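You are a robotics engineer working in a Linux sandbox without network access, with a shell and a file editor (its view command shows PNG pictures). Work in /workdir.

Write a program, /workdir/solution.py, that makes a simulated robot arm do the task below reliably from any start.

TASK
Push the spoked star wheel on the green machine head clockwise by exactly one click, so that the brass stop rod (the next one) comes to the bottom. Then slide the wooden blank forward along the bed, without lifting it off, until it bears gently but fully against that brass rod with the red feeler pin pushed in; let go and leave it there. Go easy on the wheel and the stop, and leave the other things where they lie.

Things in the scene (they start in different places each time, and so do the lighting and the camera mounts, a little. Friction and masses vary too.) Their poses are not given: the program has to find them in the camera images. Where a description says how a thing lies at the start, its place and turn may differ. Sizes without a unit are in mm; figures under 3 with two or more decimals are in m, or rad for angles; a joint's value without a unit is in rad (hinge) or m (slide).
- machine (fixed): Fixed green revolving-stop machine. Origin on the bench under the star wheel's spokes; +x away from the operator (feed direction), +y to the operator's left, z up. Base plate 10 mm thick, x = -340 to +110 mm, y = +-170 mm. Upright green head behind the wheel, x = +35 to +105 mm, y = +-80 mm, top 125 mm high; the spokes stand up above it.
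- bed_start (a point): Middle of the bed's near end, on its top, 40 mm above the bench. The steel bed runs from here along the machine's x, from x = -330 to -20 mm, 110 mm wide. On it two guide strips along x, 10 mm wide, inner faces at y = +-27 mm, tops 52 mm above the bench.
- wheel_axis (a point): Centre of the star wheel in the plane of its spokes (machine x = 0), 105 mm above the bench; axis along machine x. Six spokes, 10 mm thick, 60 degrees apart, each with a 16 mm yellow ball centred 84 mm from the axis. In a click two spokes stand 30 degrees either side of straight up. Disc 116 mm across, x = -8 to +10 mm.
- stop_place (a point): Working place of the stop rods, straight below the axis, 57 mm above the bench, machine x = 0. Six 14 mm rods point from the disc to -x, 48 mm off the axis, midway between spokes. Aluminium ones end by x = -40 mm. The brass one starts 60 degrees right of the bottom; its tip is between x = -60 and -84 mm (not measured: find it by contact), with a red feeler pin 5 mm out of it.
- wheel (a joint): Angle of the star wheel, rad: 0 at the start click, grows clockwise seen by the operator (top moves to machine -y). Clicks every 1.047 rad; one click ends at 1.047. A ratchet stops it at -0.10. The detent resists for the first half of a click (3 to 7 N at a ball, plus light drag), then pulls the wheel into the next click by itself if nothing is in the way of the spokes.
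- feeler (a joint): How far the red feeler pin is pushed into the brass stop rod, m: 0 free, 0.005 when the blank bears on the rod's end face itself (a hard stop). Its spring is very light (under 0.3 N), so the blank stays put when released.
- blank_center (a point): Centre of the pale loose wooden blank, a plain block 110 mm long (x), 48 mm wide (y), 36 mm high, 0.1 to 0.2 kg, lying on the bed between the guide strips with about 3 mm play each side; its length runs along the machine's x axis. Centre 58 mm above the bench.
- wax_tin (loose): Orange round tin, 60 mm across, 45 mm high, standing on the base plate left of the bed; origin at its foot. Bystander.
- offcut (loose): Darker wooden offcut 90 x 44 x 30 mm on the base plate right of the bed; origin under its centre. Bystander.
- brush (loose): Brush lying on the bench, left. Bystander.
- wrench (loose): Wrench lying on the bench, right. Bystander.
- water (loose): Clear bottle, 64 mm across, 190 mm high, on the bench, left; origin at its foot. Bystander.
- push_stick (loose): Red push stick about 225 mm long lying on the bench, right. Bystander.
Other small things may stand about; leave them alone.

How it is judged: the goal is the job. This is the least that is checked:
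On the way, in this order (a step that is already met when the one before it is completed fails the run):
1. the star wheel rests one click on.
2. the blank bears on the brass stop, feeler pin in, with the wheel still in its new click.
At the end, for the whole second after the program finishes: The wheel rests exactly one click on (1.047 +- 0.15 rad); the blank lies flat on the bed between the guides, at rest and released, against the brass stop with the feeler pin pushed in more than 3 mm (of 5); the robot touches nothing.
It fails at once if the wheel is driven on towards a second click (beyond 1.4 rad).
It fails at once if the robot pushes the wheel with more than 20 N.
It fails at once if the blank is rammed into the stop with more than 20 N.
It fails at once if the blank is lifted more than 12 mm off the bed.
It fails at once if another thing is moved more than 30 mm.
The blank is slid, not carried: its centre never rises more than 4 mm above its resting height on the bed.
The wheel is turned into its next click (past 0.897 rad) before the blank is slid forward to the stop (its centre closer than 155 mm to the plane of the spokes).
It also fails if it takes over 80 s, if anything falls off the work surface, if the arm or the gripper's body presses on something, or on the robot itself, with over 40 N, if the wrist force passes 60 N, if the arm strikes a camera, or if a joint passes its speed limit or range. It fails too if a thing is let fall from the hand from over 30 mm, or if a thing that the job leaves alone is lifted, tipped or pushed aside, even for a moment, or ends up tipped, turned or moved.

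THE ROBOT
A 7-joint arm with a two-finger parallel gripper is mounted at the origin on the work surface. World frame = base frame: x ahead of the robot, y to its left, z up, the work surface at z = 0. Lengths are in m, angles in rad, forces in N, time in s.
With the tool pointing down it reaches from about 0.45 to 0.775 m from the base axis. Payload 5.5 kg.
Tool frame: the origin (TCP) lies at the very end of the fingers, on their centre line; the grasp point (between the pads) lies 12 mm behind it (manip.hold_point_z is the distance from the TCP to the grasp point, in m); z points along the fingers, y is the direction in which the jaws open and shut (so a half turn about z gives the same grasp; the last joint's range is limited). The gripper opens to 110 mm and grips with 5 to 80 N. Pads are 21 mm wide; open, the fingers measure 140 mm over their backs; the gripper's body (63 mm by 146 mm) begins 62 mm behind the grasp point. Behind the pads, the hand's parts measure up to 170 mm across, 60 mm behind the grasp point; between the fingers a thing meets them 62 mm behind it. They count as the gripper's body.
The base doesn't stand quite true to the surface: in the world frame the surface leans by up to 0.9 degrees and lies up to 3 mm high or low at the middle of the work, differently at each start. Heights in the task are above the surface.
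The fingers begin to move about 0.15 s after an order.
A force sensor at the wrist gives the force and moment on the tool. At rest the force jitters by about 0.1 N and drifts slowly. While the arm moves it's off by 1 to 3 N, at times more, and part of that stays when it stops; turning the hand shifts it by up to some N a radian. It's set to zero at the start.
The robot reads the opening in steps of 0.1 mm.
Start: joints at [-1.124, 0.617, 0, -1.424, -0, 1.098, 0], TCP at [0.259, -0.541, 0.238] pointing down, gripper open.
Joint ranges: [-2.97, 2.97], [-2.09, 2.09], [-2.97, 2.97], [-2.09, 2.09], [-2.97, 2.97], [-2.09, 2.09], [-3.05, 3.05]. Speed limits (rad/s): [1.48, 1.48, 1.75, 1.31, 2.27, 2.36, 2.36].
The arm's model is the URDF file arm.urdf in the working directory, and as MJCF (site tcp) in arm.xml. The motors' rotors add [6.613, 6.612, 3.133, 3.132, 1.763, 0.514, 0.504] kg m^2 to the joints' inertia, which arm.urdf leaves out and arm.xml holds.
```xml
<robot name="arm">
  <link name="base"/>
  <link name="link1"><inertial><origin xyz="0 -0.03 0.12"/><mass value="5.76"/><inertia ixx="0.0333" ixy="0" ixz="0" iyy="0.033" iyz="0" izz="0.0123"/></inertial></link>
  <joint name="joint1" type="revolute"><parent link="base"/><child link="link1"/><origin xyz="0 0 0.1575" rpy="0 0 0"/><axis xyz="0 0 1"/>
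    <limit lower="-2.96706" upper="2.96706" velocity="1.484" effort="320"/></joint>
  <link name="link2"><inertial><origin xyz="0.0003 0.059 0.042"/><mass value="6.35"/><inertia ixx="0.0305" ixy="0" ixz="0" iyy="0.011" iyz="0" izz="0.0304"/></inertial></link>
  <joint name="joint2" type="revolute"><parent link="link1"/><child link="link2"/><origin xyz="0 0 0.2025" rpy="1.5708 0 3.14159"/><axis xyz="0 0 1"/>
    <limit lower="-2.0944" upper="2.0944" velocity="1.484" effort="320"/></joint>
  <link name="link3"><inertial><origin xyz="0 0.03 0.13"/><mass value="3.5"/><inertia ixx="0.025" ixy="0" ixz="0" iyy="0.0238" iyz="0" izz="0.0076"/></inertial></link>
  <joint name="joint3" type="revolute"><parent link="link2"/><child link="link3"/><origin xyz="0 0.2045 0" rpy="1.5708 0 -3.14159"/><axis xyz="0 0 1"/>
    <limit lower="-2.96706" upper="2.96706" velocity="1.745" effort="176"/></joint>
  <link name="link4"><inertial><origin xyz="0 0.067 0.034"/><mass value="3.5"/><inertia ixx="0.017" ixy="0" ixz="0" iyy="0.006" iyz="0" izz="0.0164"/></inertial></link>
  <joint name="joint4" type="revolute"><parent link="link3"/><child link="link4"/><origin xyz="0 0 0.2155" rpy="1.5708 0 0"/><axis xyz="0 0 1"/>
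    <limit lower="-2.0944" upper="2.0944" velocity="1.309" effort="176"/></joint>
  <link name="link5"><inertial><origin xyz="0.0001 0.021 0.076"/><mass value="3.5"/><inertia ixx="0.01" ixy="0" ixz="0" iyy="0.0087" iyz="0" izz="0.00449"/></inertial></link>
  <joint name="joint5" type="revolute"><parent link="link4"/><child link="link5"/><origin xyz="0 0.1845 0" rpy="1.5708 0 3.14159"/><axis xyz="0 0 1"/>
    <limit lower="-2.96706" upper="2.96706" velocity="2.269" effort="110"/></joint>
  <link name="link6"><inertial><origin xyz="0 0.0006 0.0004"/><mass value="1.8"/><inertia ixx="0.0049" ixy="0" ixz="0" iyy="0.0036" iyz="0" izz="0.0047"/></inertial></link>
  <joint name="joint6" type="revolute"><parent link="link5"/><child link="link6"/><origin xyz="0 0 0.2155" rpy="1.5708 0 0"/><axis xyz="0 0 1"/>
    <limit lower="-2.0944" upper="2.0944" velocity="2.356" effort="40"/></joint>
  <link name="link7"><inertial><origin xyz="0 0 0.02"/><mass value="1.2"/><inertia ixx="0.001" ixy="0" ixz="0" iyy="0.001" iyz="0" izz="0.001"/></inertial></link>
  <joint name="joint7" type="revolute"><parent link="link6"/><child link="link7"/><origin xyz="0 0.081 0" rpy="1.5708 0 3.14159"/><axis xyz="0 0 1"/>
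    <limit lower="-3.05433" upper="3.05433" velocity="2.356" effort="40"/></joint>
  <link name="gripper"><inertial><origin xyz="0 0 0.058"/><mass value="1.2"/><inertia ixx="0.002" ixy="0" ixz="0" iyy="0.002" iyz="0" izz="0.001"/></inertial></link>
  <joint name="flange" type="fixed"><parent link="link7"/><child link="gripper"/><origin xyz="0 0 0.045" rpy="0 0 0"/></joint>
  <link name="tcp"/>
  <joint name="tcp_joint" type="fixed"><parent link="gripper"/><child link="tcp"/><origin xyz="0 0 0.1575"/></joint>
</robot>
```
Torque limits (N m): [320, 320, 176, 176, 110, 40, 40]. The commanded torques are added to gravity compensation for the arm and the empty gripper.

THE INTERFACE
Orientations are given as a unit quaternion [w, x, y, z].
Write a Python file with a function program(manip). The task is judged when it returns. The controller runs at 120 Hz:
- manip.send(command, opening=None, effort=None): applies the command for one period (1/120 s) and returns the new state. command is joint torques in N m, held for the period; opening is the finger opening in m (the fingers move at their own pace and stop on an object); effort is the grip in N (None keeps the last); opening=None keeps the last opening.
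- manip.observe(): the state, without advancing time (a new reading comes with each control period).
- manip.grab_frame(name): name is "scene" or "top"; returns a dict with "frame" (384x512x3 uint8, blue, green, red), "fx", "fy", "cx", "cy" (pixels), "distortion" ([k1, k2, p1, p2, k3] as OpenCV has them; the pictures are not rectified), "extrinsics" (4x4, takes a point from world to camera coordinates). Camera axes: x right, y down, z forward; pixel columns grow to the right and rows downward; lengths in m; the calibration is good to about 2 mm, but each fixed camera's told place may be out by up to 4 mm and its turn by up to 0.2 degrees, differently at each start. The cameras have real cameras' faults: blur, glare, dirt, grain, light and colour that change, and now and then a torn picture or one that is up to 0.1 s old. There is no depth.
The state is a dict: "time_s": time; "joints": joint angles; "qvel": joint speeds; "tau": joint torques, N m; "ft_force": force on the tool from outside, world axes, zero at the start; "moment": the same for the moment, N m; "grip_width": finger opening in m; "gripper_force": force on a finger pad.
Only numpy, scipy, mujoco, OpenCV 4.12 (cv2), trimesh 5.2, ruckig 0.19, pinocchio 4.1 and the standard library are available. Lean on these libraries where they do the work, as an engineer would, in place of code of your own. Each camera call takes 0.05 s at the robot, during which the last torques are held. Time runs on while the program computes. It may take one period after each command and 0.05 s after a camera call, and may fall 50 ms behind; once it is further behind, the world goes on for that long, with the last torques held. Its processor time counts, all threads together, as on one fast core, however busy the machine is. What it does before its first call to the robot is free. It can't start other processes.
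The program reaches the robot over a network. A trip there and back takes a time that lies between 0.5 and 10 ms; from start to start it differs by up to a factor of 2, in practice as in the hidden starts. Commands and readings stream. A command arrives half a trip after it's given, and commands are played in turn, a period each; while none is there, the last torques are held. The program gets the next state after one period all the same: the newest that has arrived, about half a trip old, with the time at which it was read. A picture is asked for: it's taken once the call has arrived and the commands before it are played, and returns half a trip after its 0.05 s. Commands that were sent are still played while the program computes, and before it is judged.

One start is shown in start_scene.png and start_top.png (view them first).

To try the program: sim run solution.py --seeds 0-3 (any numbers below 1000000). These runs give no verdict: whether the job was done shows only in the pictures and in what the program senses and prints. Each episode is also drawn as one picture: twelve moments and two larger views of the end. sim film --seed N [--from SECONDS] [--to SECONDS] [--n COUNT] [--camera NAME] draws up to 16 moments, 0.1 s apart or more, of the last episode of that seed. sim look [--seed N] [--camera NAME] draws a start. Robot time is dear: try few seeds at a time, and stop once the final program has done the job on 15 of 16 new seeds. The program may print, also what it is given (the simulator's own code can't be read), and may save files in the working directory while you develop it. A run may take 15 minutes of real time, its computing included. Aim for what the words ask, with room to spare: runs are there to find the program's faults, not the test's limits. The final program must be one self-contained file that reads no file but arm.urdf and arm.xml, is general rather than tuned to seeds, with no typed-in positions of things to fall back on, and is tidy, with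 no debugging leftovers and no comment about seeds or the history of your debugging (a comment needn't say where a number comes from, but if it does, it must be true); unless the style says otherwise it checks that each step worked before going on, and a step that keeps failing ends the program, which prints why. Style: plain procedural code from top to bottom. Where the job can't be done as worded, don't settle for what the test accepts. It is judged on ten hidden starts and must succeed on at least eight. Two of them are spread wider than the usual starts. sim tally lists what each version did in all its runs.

```bash
cd /workdir; ls -la; cat arm.xml; sim --help; nproc
```

View /workdir/start_scene.png

View /workdir/start_top.png

```text
total 552
drwxr-xr-x  3 agent agent   4096 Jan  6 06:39 .
drwxr-xr-x 23 root  root    4096 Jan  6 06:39 ..
-rw-r--r--  1 agent agent   3287 Jan  1  1970 arm.urdf
-rw-r--r--  1 agent agent   2241 Jan  1  1970 arm.xml
drwxr-xr-x  2 agent agent   4096 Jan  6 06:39 pics
-rw-r--r--  1 agent agent 311099 Jan  1  1970 start_scene.png
-rw-r--r--  1 agent agent 232701 Jan  1  1970 start_top.png
<mujoco model="arm">
  <compiler angle="radian" eulerseq="XYZ"/>
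  <worldbody>
    <body name="link1" pos="0 0 0.1575" euler="0 0 0">
      <joint name="joint1" axis="0 0 1" range="-2.96706 2.96706" armature="6.61"/>
      <inertial pos="0 -0.03 0.12" mass="5.76" fullinertia="0.0333 0.033 0.0123 0 0 0"/>
      <body name="link2" pos="0 0 0.2025" euler="1.5708 0 3.14159">
        <joint name="joint2" axis="0 0 1" range="-2.0944 2.0944" armature="6.61"/>
        <inertial pos="0.0003 0.059 0.042" mass="6.35" fullinertia="0.0305 0.011 0.0304 0 0 0"/>
        <body name="link3" pos="0 0.2045 0" euler="1.5708 0 -3.14159">
          <joint name="joint3" axis="0 0 1" range="-2.96706 2.96706" armature="3.13"/>
          <inertial pos="0 0.03 0.13" mass="3.5" fullinertia="0.025 0.0238 0.0076 0 0 0"/>
          <body name="link4" pos="0 0 0.2155" euler="1.5708 0 0">
            <joint name="joint4" axis="0 0 1" range="-2.0944 2.0944" armature="3.13"/>
            <inertial pos="0 0.067 0.034" mass="3.5" fullinertia="0.017 0.006 0.0164 0 0 0"/>
            <body name="link5" pos="0 0.1845 0" euler="1.5708 0 3.14159">
              <joint name="joint5" axis="0 0 1" range="-2.96706 2.96706" armature="1.76"/>
              <inertial pos="0.0001 0.021 0.076" mass="3.5" fullinertia="0.01 0.0087 0.00449 0 0 0"/>
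              <body name="link6" pos="0 0 0.2155" euler="1.5708 0 0">
                <joint name="joint6" axis="0 0 1" range="-2.0944 2.0944" armature="0.514"/>
                <inertial pos="0 0.0006 0.0004" mass="1.8" fullinertia="0.0049 0.0036 0.0047 0 0 0"/>
                <body name="link7" pos="0 0.081 0" euler="1.5708 0 3.14159">
                  <joint name="joint7" axis="0 0 1" range="-3.05433 3.05433" armature="0.504"/>
                  <inertial pos="0 0 0.02" mass="1.2" fullinertia="0.001 0.001 0.001 0 0 0"/>
                  <body name="gripper" pos="0 0 0.045" euler="0 0 0">
                    <inertial pos="0 0 0.058" mass="1.2" diaginertia="0.002 0.002 0.001"/>
                    <site name="tcp" pos="0 0 0.1575"/>
                  </body>
                </body>
              </body>
            </body>
          </body>
        </body>
      </body>
    </body>
  </worldbody>
</mujoco>usage: sim [-h] {run,look,film,tally} ...

positional arguments:
  {run,look,film,tally}

options:
  -h, --help            show this help message and exit
4
```

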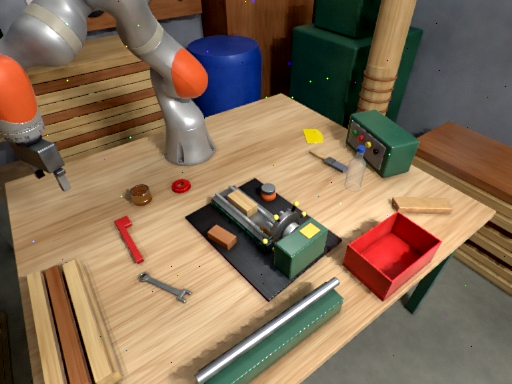

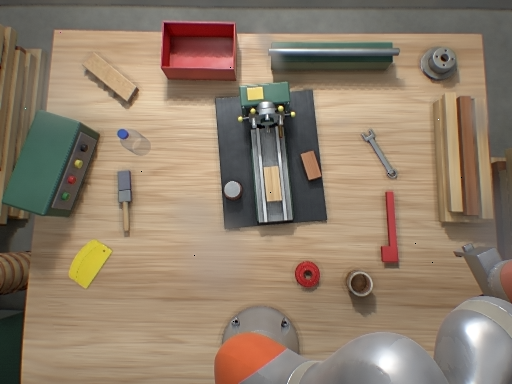

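```bash
cd /workdir; sim run --help; sim look --help; sim film --help; ls pics; cat > grab.py <<'E'
import numpy as np, pickle, os, time
def program(manip):
    s=manip.observe(); print(s, [a for a in dir(manip) if not a.startswith('_')])
    out={'scene':[], 'top':[]}
    for i in range(5):
        for n in out:
            out[n].append(manip.grab_frame(n))
    for n in out: print({k:v for k,v in out[n][0].items() if k!='frame'})
    print(manip.observe())
    os.makedirs('data',exist_ok=True)
    pickle.dump(out,open('data/g_%d.pkl'%(time.time()*1000),'wb'))
E
sim run grab.py --seeds 0-1; ls data pics
```

```text
usage: sim run [-h] [--seeds SEEDS] [--film] program

positional arguments:
  program

options:
  -h, --help     show this help message and exit
  --seeds SEEDS
  --film
usage: sim look [-h] [--seed SEED] [--camera CAMERA]

options:
  -h, --help       show this help message and exit
  --seed SEED
  --camera CAMERA
usage: sim film [-h] [--seed SEED] [--from START] [--to STOP] [--n N]
                [--camera CAMERA]

options:
  -h, --help       show this help message and exit
  --seed SEED
  --from START
  --to STOP
  --n N
  --camera CAMERA
seed 0: ran (1.86 s)
  peaks (forces smoothed over 0.04 s; joint_speed as a share of its limit): {'wrist_N': 0.46, 'joint_speed': 0.01}
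  printed:
    {'time_s': 0.0, 'joints': array([-1.12400203e+00,  6.17860215e-01,  1.73279135e-05, -1.42482208e+00,
            1.91527939e-05,  1.09829228e+00,  7.29544725e-06]), 'qvel': array([-1.21975852e-03, -5.05348528e-04, -1.00861306e-03, -4.33862417e-05,
            5.69889896e-04,  1.86785930e-03,  1.84799612e-04]), 'tau': array([-1.88752982e-01, -5.99605498e+01, -5.75543136e-01,  2.48336213e+01,
           -6.48055874e-01, -2.74683402e-02,  4.22725717e-03]), 'ft_force': array([0., 0., 0.]), 'moment': array([-0.00437681, -0.00283109, -0.00658342]), 'gripper_force': 0.0, 'grip_width': 0.11044799999999999} ['IKError', 'grab_frame', 'hold_point_z', 'observe', 'send']
    {'fx': 314.16, 'fy': 313.648, 'cx': 259.56399999999996, 'cy': 193.81199999999998, 'distortion': array([-5.397e-02,  6.045e-02, -7.000e-05,  4.300e-04, -1.970e-02]), 'extrinsics': array([[ 0.57716259,  0.81657938,  0.00902544, -0.32613299],
           [ 0.55184728, -0.38185422, -0.74138515, -0.2317309 ],
           [-0.60195342,  0.43288044, -0.67101908,  1.48704603],
           [ 0.        ,  0.        ,  0.        ,  1.        ]])}
    {'fx': 393.6, 'fy': 393.6, 'cx': 255.58, 'cy': 167.1, 'distortion': array([ 0.16, -0.22,  0.  ,  0.  ,  0.  ]), 'extrinsics': array([[-0.00588226, -0.99996004, -0.00673182,  0.00351514],
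           [-0.98475522,  0.0069629 , -0.17380642,  0.56130073],
           [ 0.17384635,  0.00560682, -0.98475683,  1.24575372],
           [ 0.        ,  0.        ,  0.        ,  1.        ]])}
    {'time_s': 0.5583, 'joints': array([-1.12399820e+00,  6.17906438e-01,  1.82419189e-05, -1.42471565e+00,
            1.10942363e-05,  1.09815212e+00, -5.59329746e-06]), 'qvel': array([-5.19174139e-04,  5.90127697e-04, -5.63242058e-05, -5.20967570e-04,
           -7.58273190e-04, -1.12980836e-03, -5.10219248e-04]), 'tau': array([-1.87930636e-01, -5.99653312e+01, -5.76274359e-01,  2.48418371e+01,
           -6.55756330e-01, -2.90639898e-02,  1.41554232e-03]), 'ft_force': array([-0.27901917, -0.02405528,  0.07772954]), 'moment': array([ 0.0057283 , -0.00442209, -0.00186707]), 'gripper_force': 0.0, 'grip_width': 0.11044799999999999}
seed 1: ran (1.84 s)
  peaks (forces smoothed over 0.04 s; joint_speed as a share of its limit): {'wrist_N': 0.46, 'joint_speed': 0.01}
  printed:
    {'time_s': 0.0, 'joints': array([-1.12400591e+00,  6.17865419e-01,  3.29196174e-06, -1.42482583e+00,
            1.89550878e-05,  1.09830373e+00, -1.98670613e-06]), 'qvel': array([-1.04253170e-03, -5.59221454e-05,  1.30632482e-03,  1.00775303e-03,
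            7.25114624e-04,  9.46469520e-04,  5.32501462e-04]), 'tau': array([ 7.10120786e-01, -6.00552244e+01, -1.37090507e-01,  2.47887763e+01,
           -5.97891924e-01, -1.53446154e-02,  4.12649465e-03]), 'ft_force': array([0., 0., 0.]), 'moment': array([ 0.00649659, -0.01486389,  0.00439763]), 'gripper_force': 0.0, 'grip_width': 0.11044799999999999} ['IKError', 'grab_frame', 'hold_point_z', 'observe', 'send']
    {'fx': 314.16, 'fy': 313.648, 'cx': 259.56399999999996, 'cy': 193.81199999999998, 'distortion': array([-5.397e-02,  6.045e-02, -7.000e-05,  4.300e-04, -1.970e-02]), 'extrinsics': array([[ 5.97160942e-01,  8.02120612e-01, -1.15511229e-03,
            -3.44017659e-01],
           [ 5.14148671e-01, -3.83876778e-01, -7.67000498e-01,
            -2.10253555e-01],
           [-6.15670329e-01,  4.57428840e-01, -6.41645464e-01,
             1.47679970e+00],
           [ 0.00000000e+00,  0.00000000e+00,  0.00000000e+00,
             1.00000000e+00]])}
    {'fx': 393.6, 'fy': 393.6, 'cx': 255.58, 'cy': 167.1, 'distortion': array([ 0.16, -0.22,  0.  ,  0.  ,  0.  ]), 'extrinsics': array([[-1.99674929e-02, -9.99797802e-01, -2.37783997e-03,
             2.45430676e-02],
           [-9.85376564e-01,  2.00818984e-02, -1.69203264e-01,
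             5.60220671e-01],
           [ 1.69216803e-01, -1.03549720e-03, -9.85578308e-01,
             1.27043065e+00],
           [ 0.00000000e+00,  0.00000000e+00,  0.00000000e+00,
             1.00000000e+00]])}
    {'time_s': 0.5417, 'joints': array([-1.12400424e+00,  6.17908290e-01,  3.34439957e-07, -1.42471597e+00,
            1.32577560e-05,  1.09815678e+00,  9.31721133e-06]), 'qvel': array([ 1.45891583e-03, -4.17482066e-04,  5.58465778e-04,  9.51021870e-04,
           -2.18651951e-06, -1.62580619e-03, -7.98589927e-04]), 'tau': array([ 7.12908872e-01, -6.00625600e+01, -1.50429469e-01,  2.47841649e+01,
           -6.04989593e-01, -2.51402920e-02,  1.43457794e-03]), 'ft_force': array([ 0.09996   ,  0.24995605, -0.02744692]), 'moment': array([-0.02742123, -0.00977544,  0.0020503 ]), 'gripper_force': 0.0, 'grip_width': 0.11044799999999999}
2 run
data:
g_1799217587999.pkl
g_1799217588034.pkl

pics:
```

```bash
cd /workdir; sed -i '/print/d' grab.py; sed -i 's/    out={/    manip.observe()\n    out={/' grab.py; cat grab.py; sim run grab.py --seeds 2-9 | grep seed; ls data pics; cat > view.py <<'E'
import pickle,glob,cv2,numpy as np
fs=sorted(glob.glob('data/g_*.pkl'))
for n,box in (('top',(176,336,60,250)),('scene',(170,360,160,320))):
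    ims=[]
    for f in fs:
        d=pickle.load(open(f,'rb'))
        im=np.median([x['frame'] for x in d[n]],axis=0).astype(np.uint8)
        ims.append(im)
    cv2.imwrite(f'all_{n}.png',np.vstack([np.hstack(ims[i:i+3]) for i in (0,3,6)]))
    im=ims[0][box[2]:box[3],box[0]:box[1]]
    cv2.imwrite(f'zoom_{n}.png',cv2.resize(im,None,fx=6,fy=6,interpolation=cv2.INTER_CUBIC))
E
python view.py
```

View /workdir/all_top.png

View /workdir/all_scene.png

View /workdir/zoom_top.png

View /workdir/zoom_scene.png

```text
import numpy as np, pickle, os, time
def program(manip):
    manip.observe()
    out={'scene':[], 'top':[]}
    for i in range(5):
        for n in out:
            out[n].append(manip.grab_frame(n))
    os.makedirs('data',exist_ok=True)
    pickle.dump(out,open('data/g_%d.pkl'%(time.time()*1000),'wb'))
seed 2: ran (1.84 s)
seed 3: ran (1.84 s)
seed 4: ran (1.83 s)
seed 5: ran (1.85 s)
seed 6: ran (1.87 s)
seed 7: ran (1.86 s)
seed 8: ran (1.84 s)
seed 9: ran (1.84 s)
data:
g_1799217587999.pkl
g_1799217588034.pkl
g_1799217607941.pkl
g_1799217608049.pkl
g_1799217608241.pkl
g_1799217608309.pkl
g_1799217612912.pkl
g_1799217613151.pkl
g_1799217613246.pkl
g_1799217613502.pkl

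pics:
```

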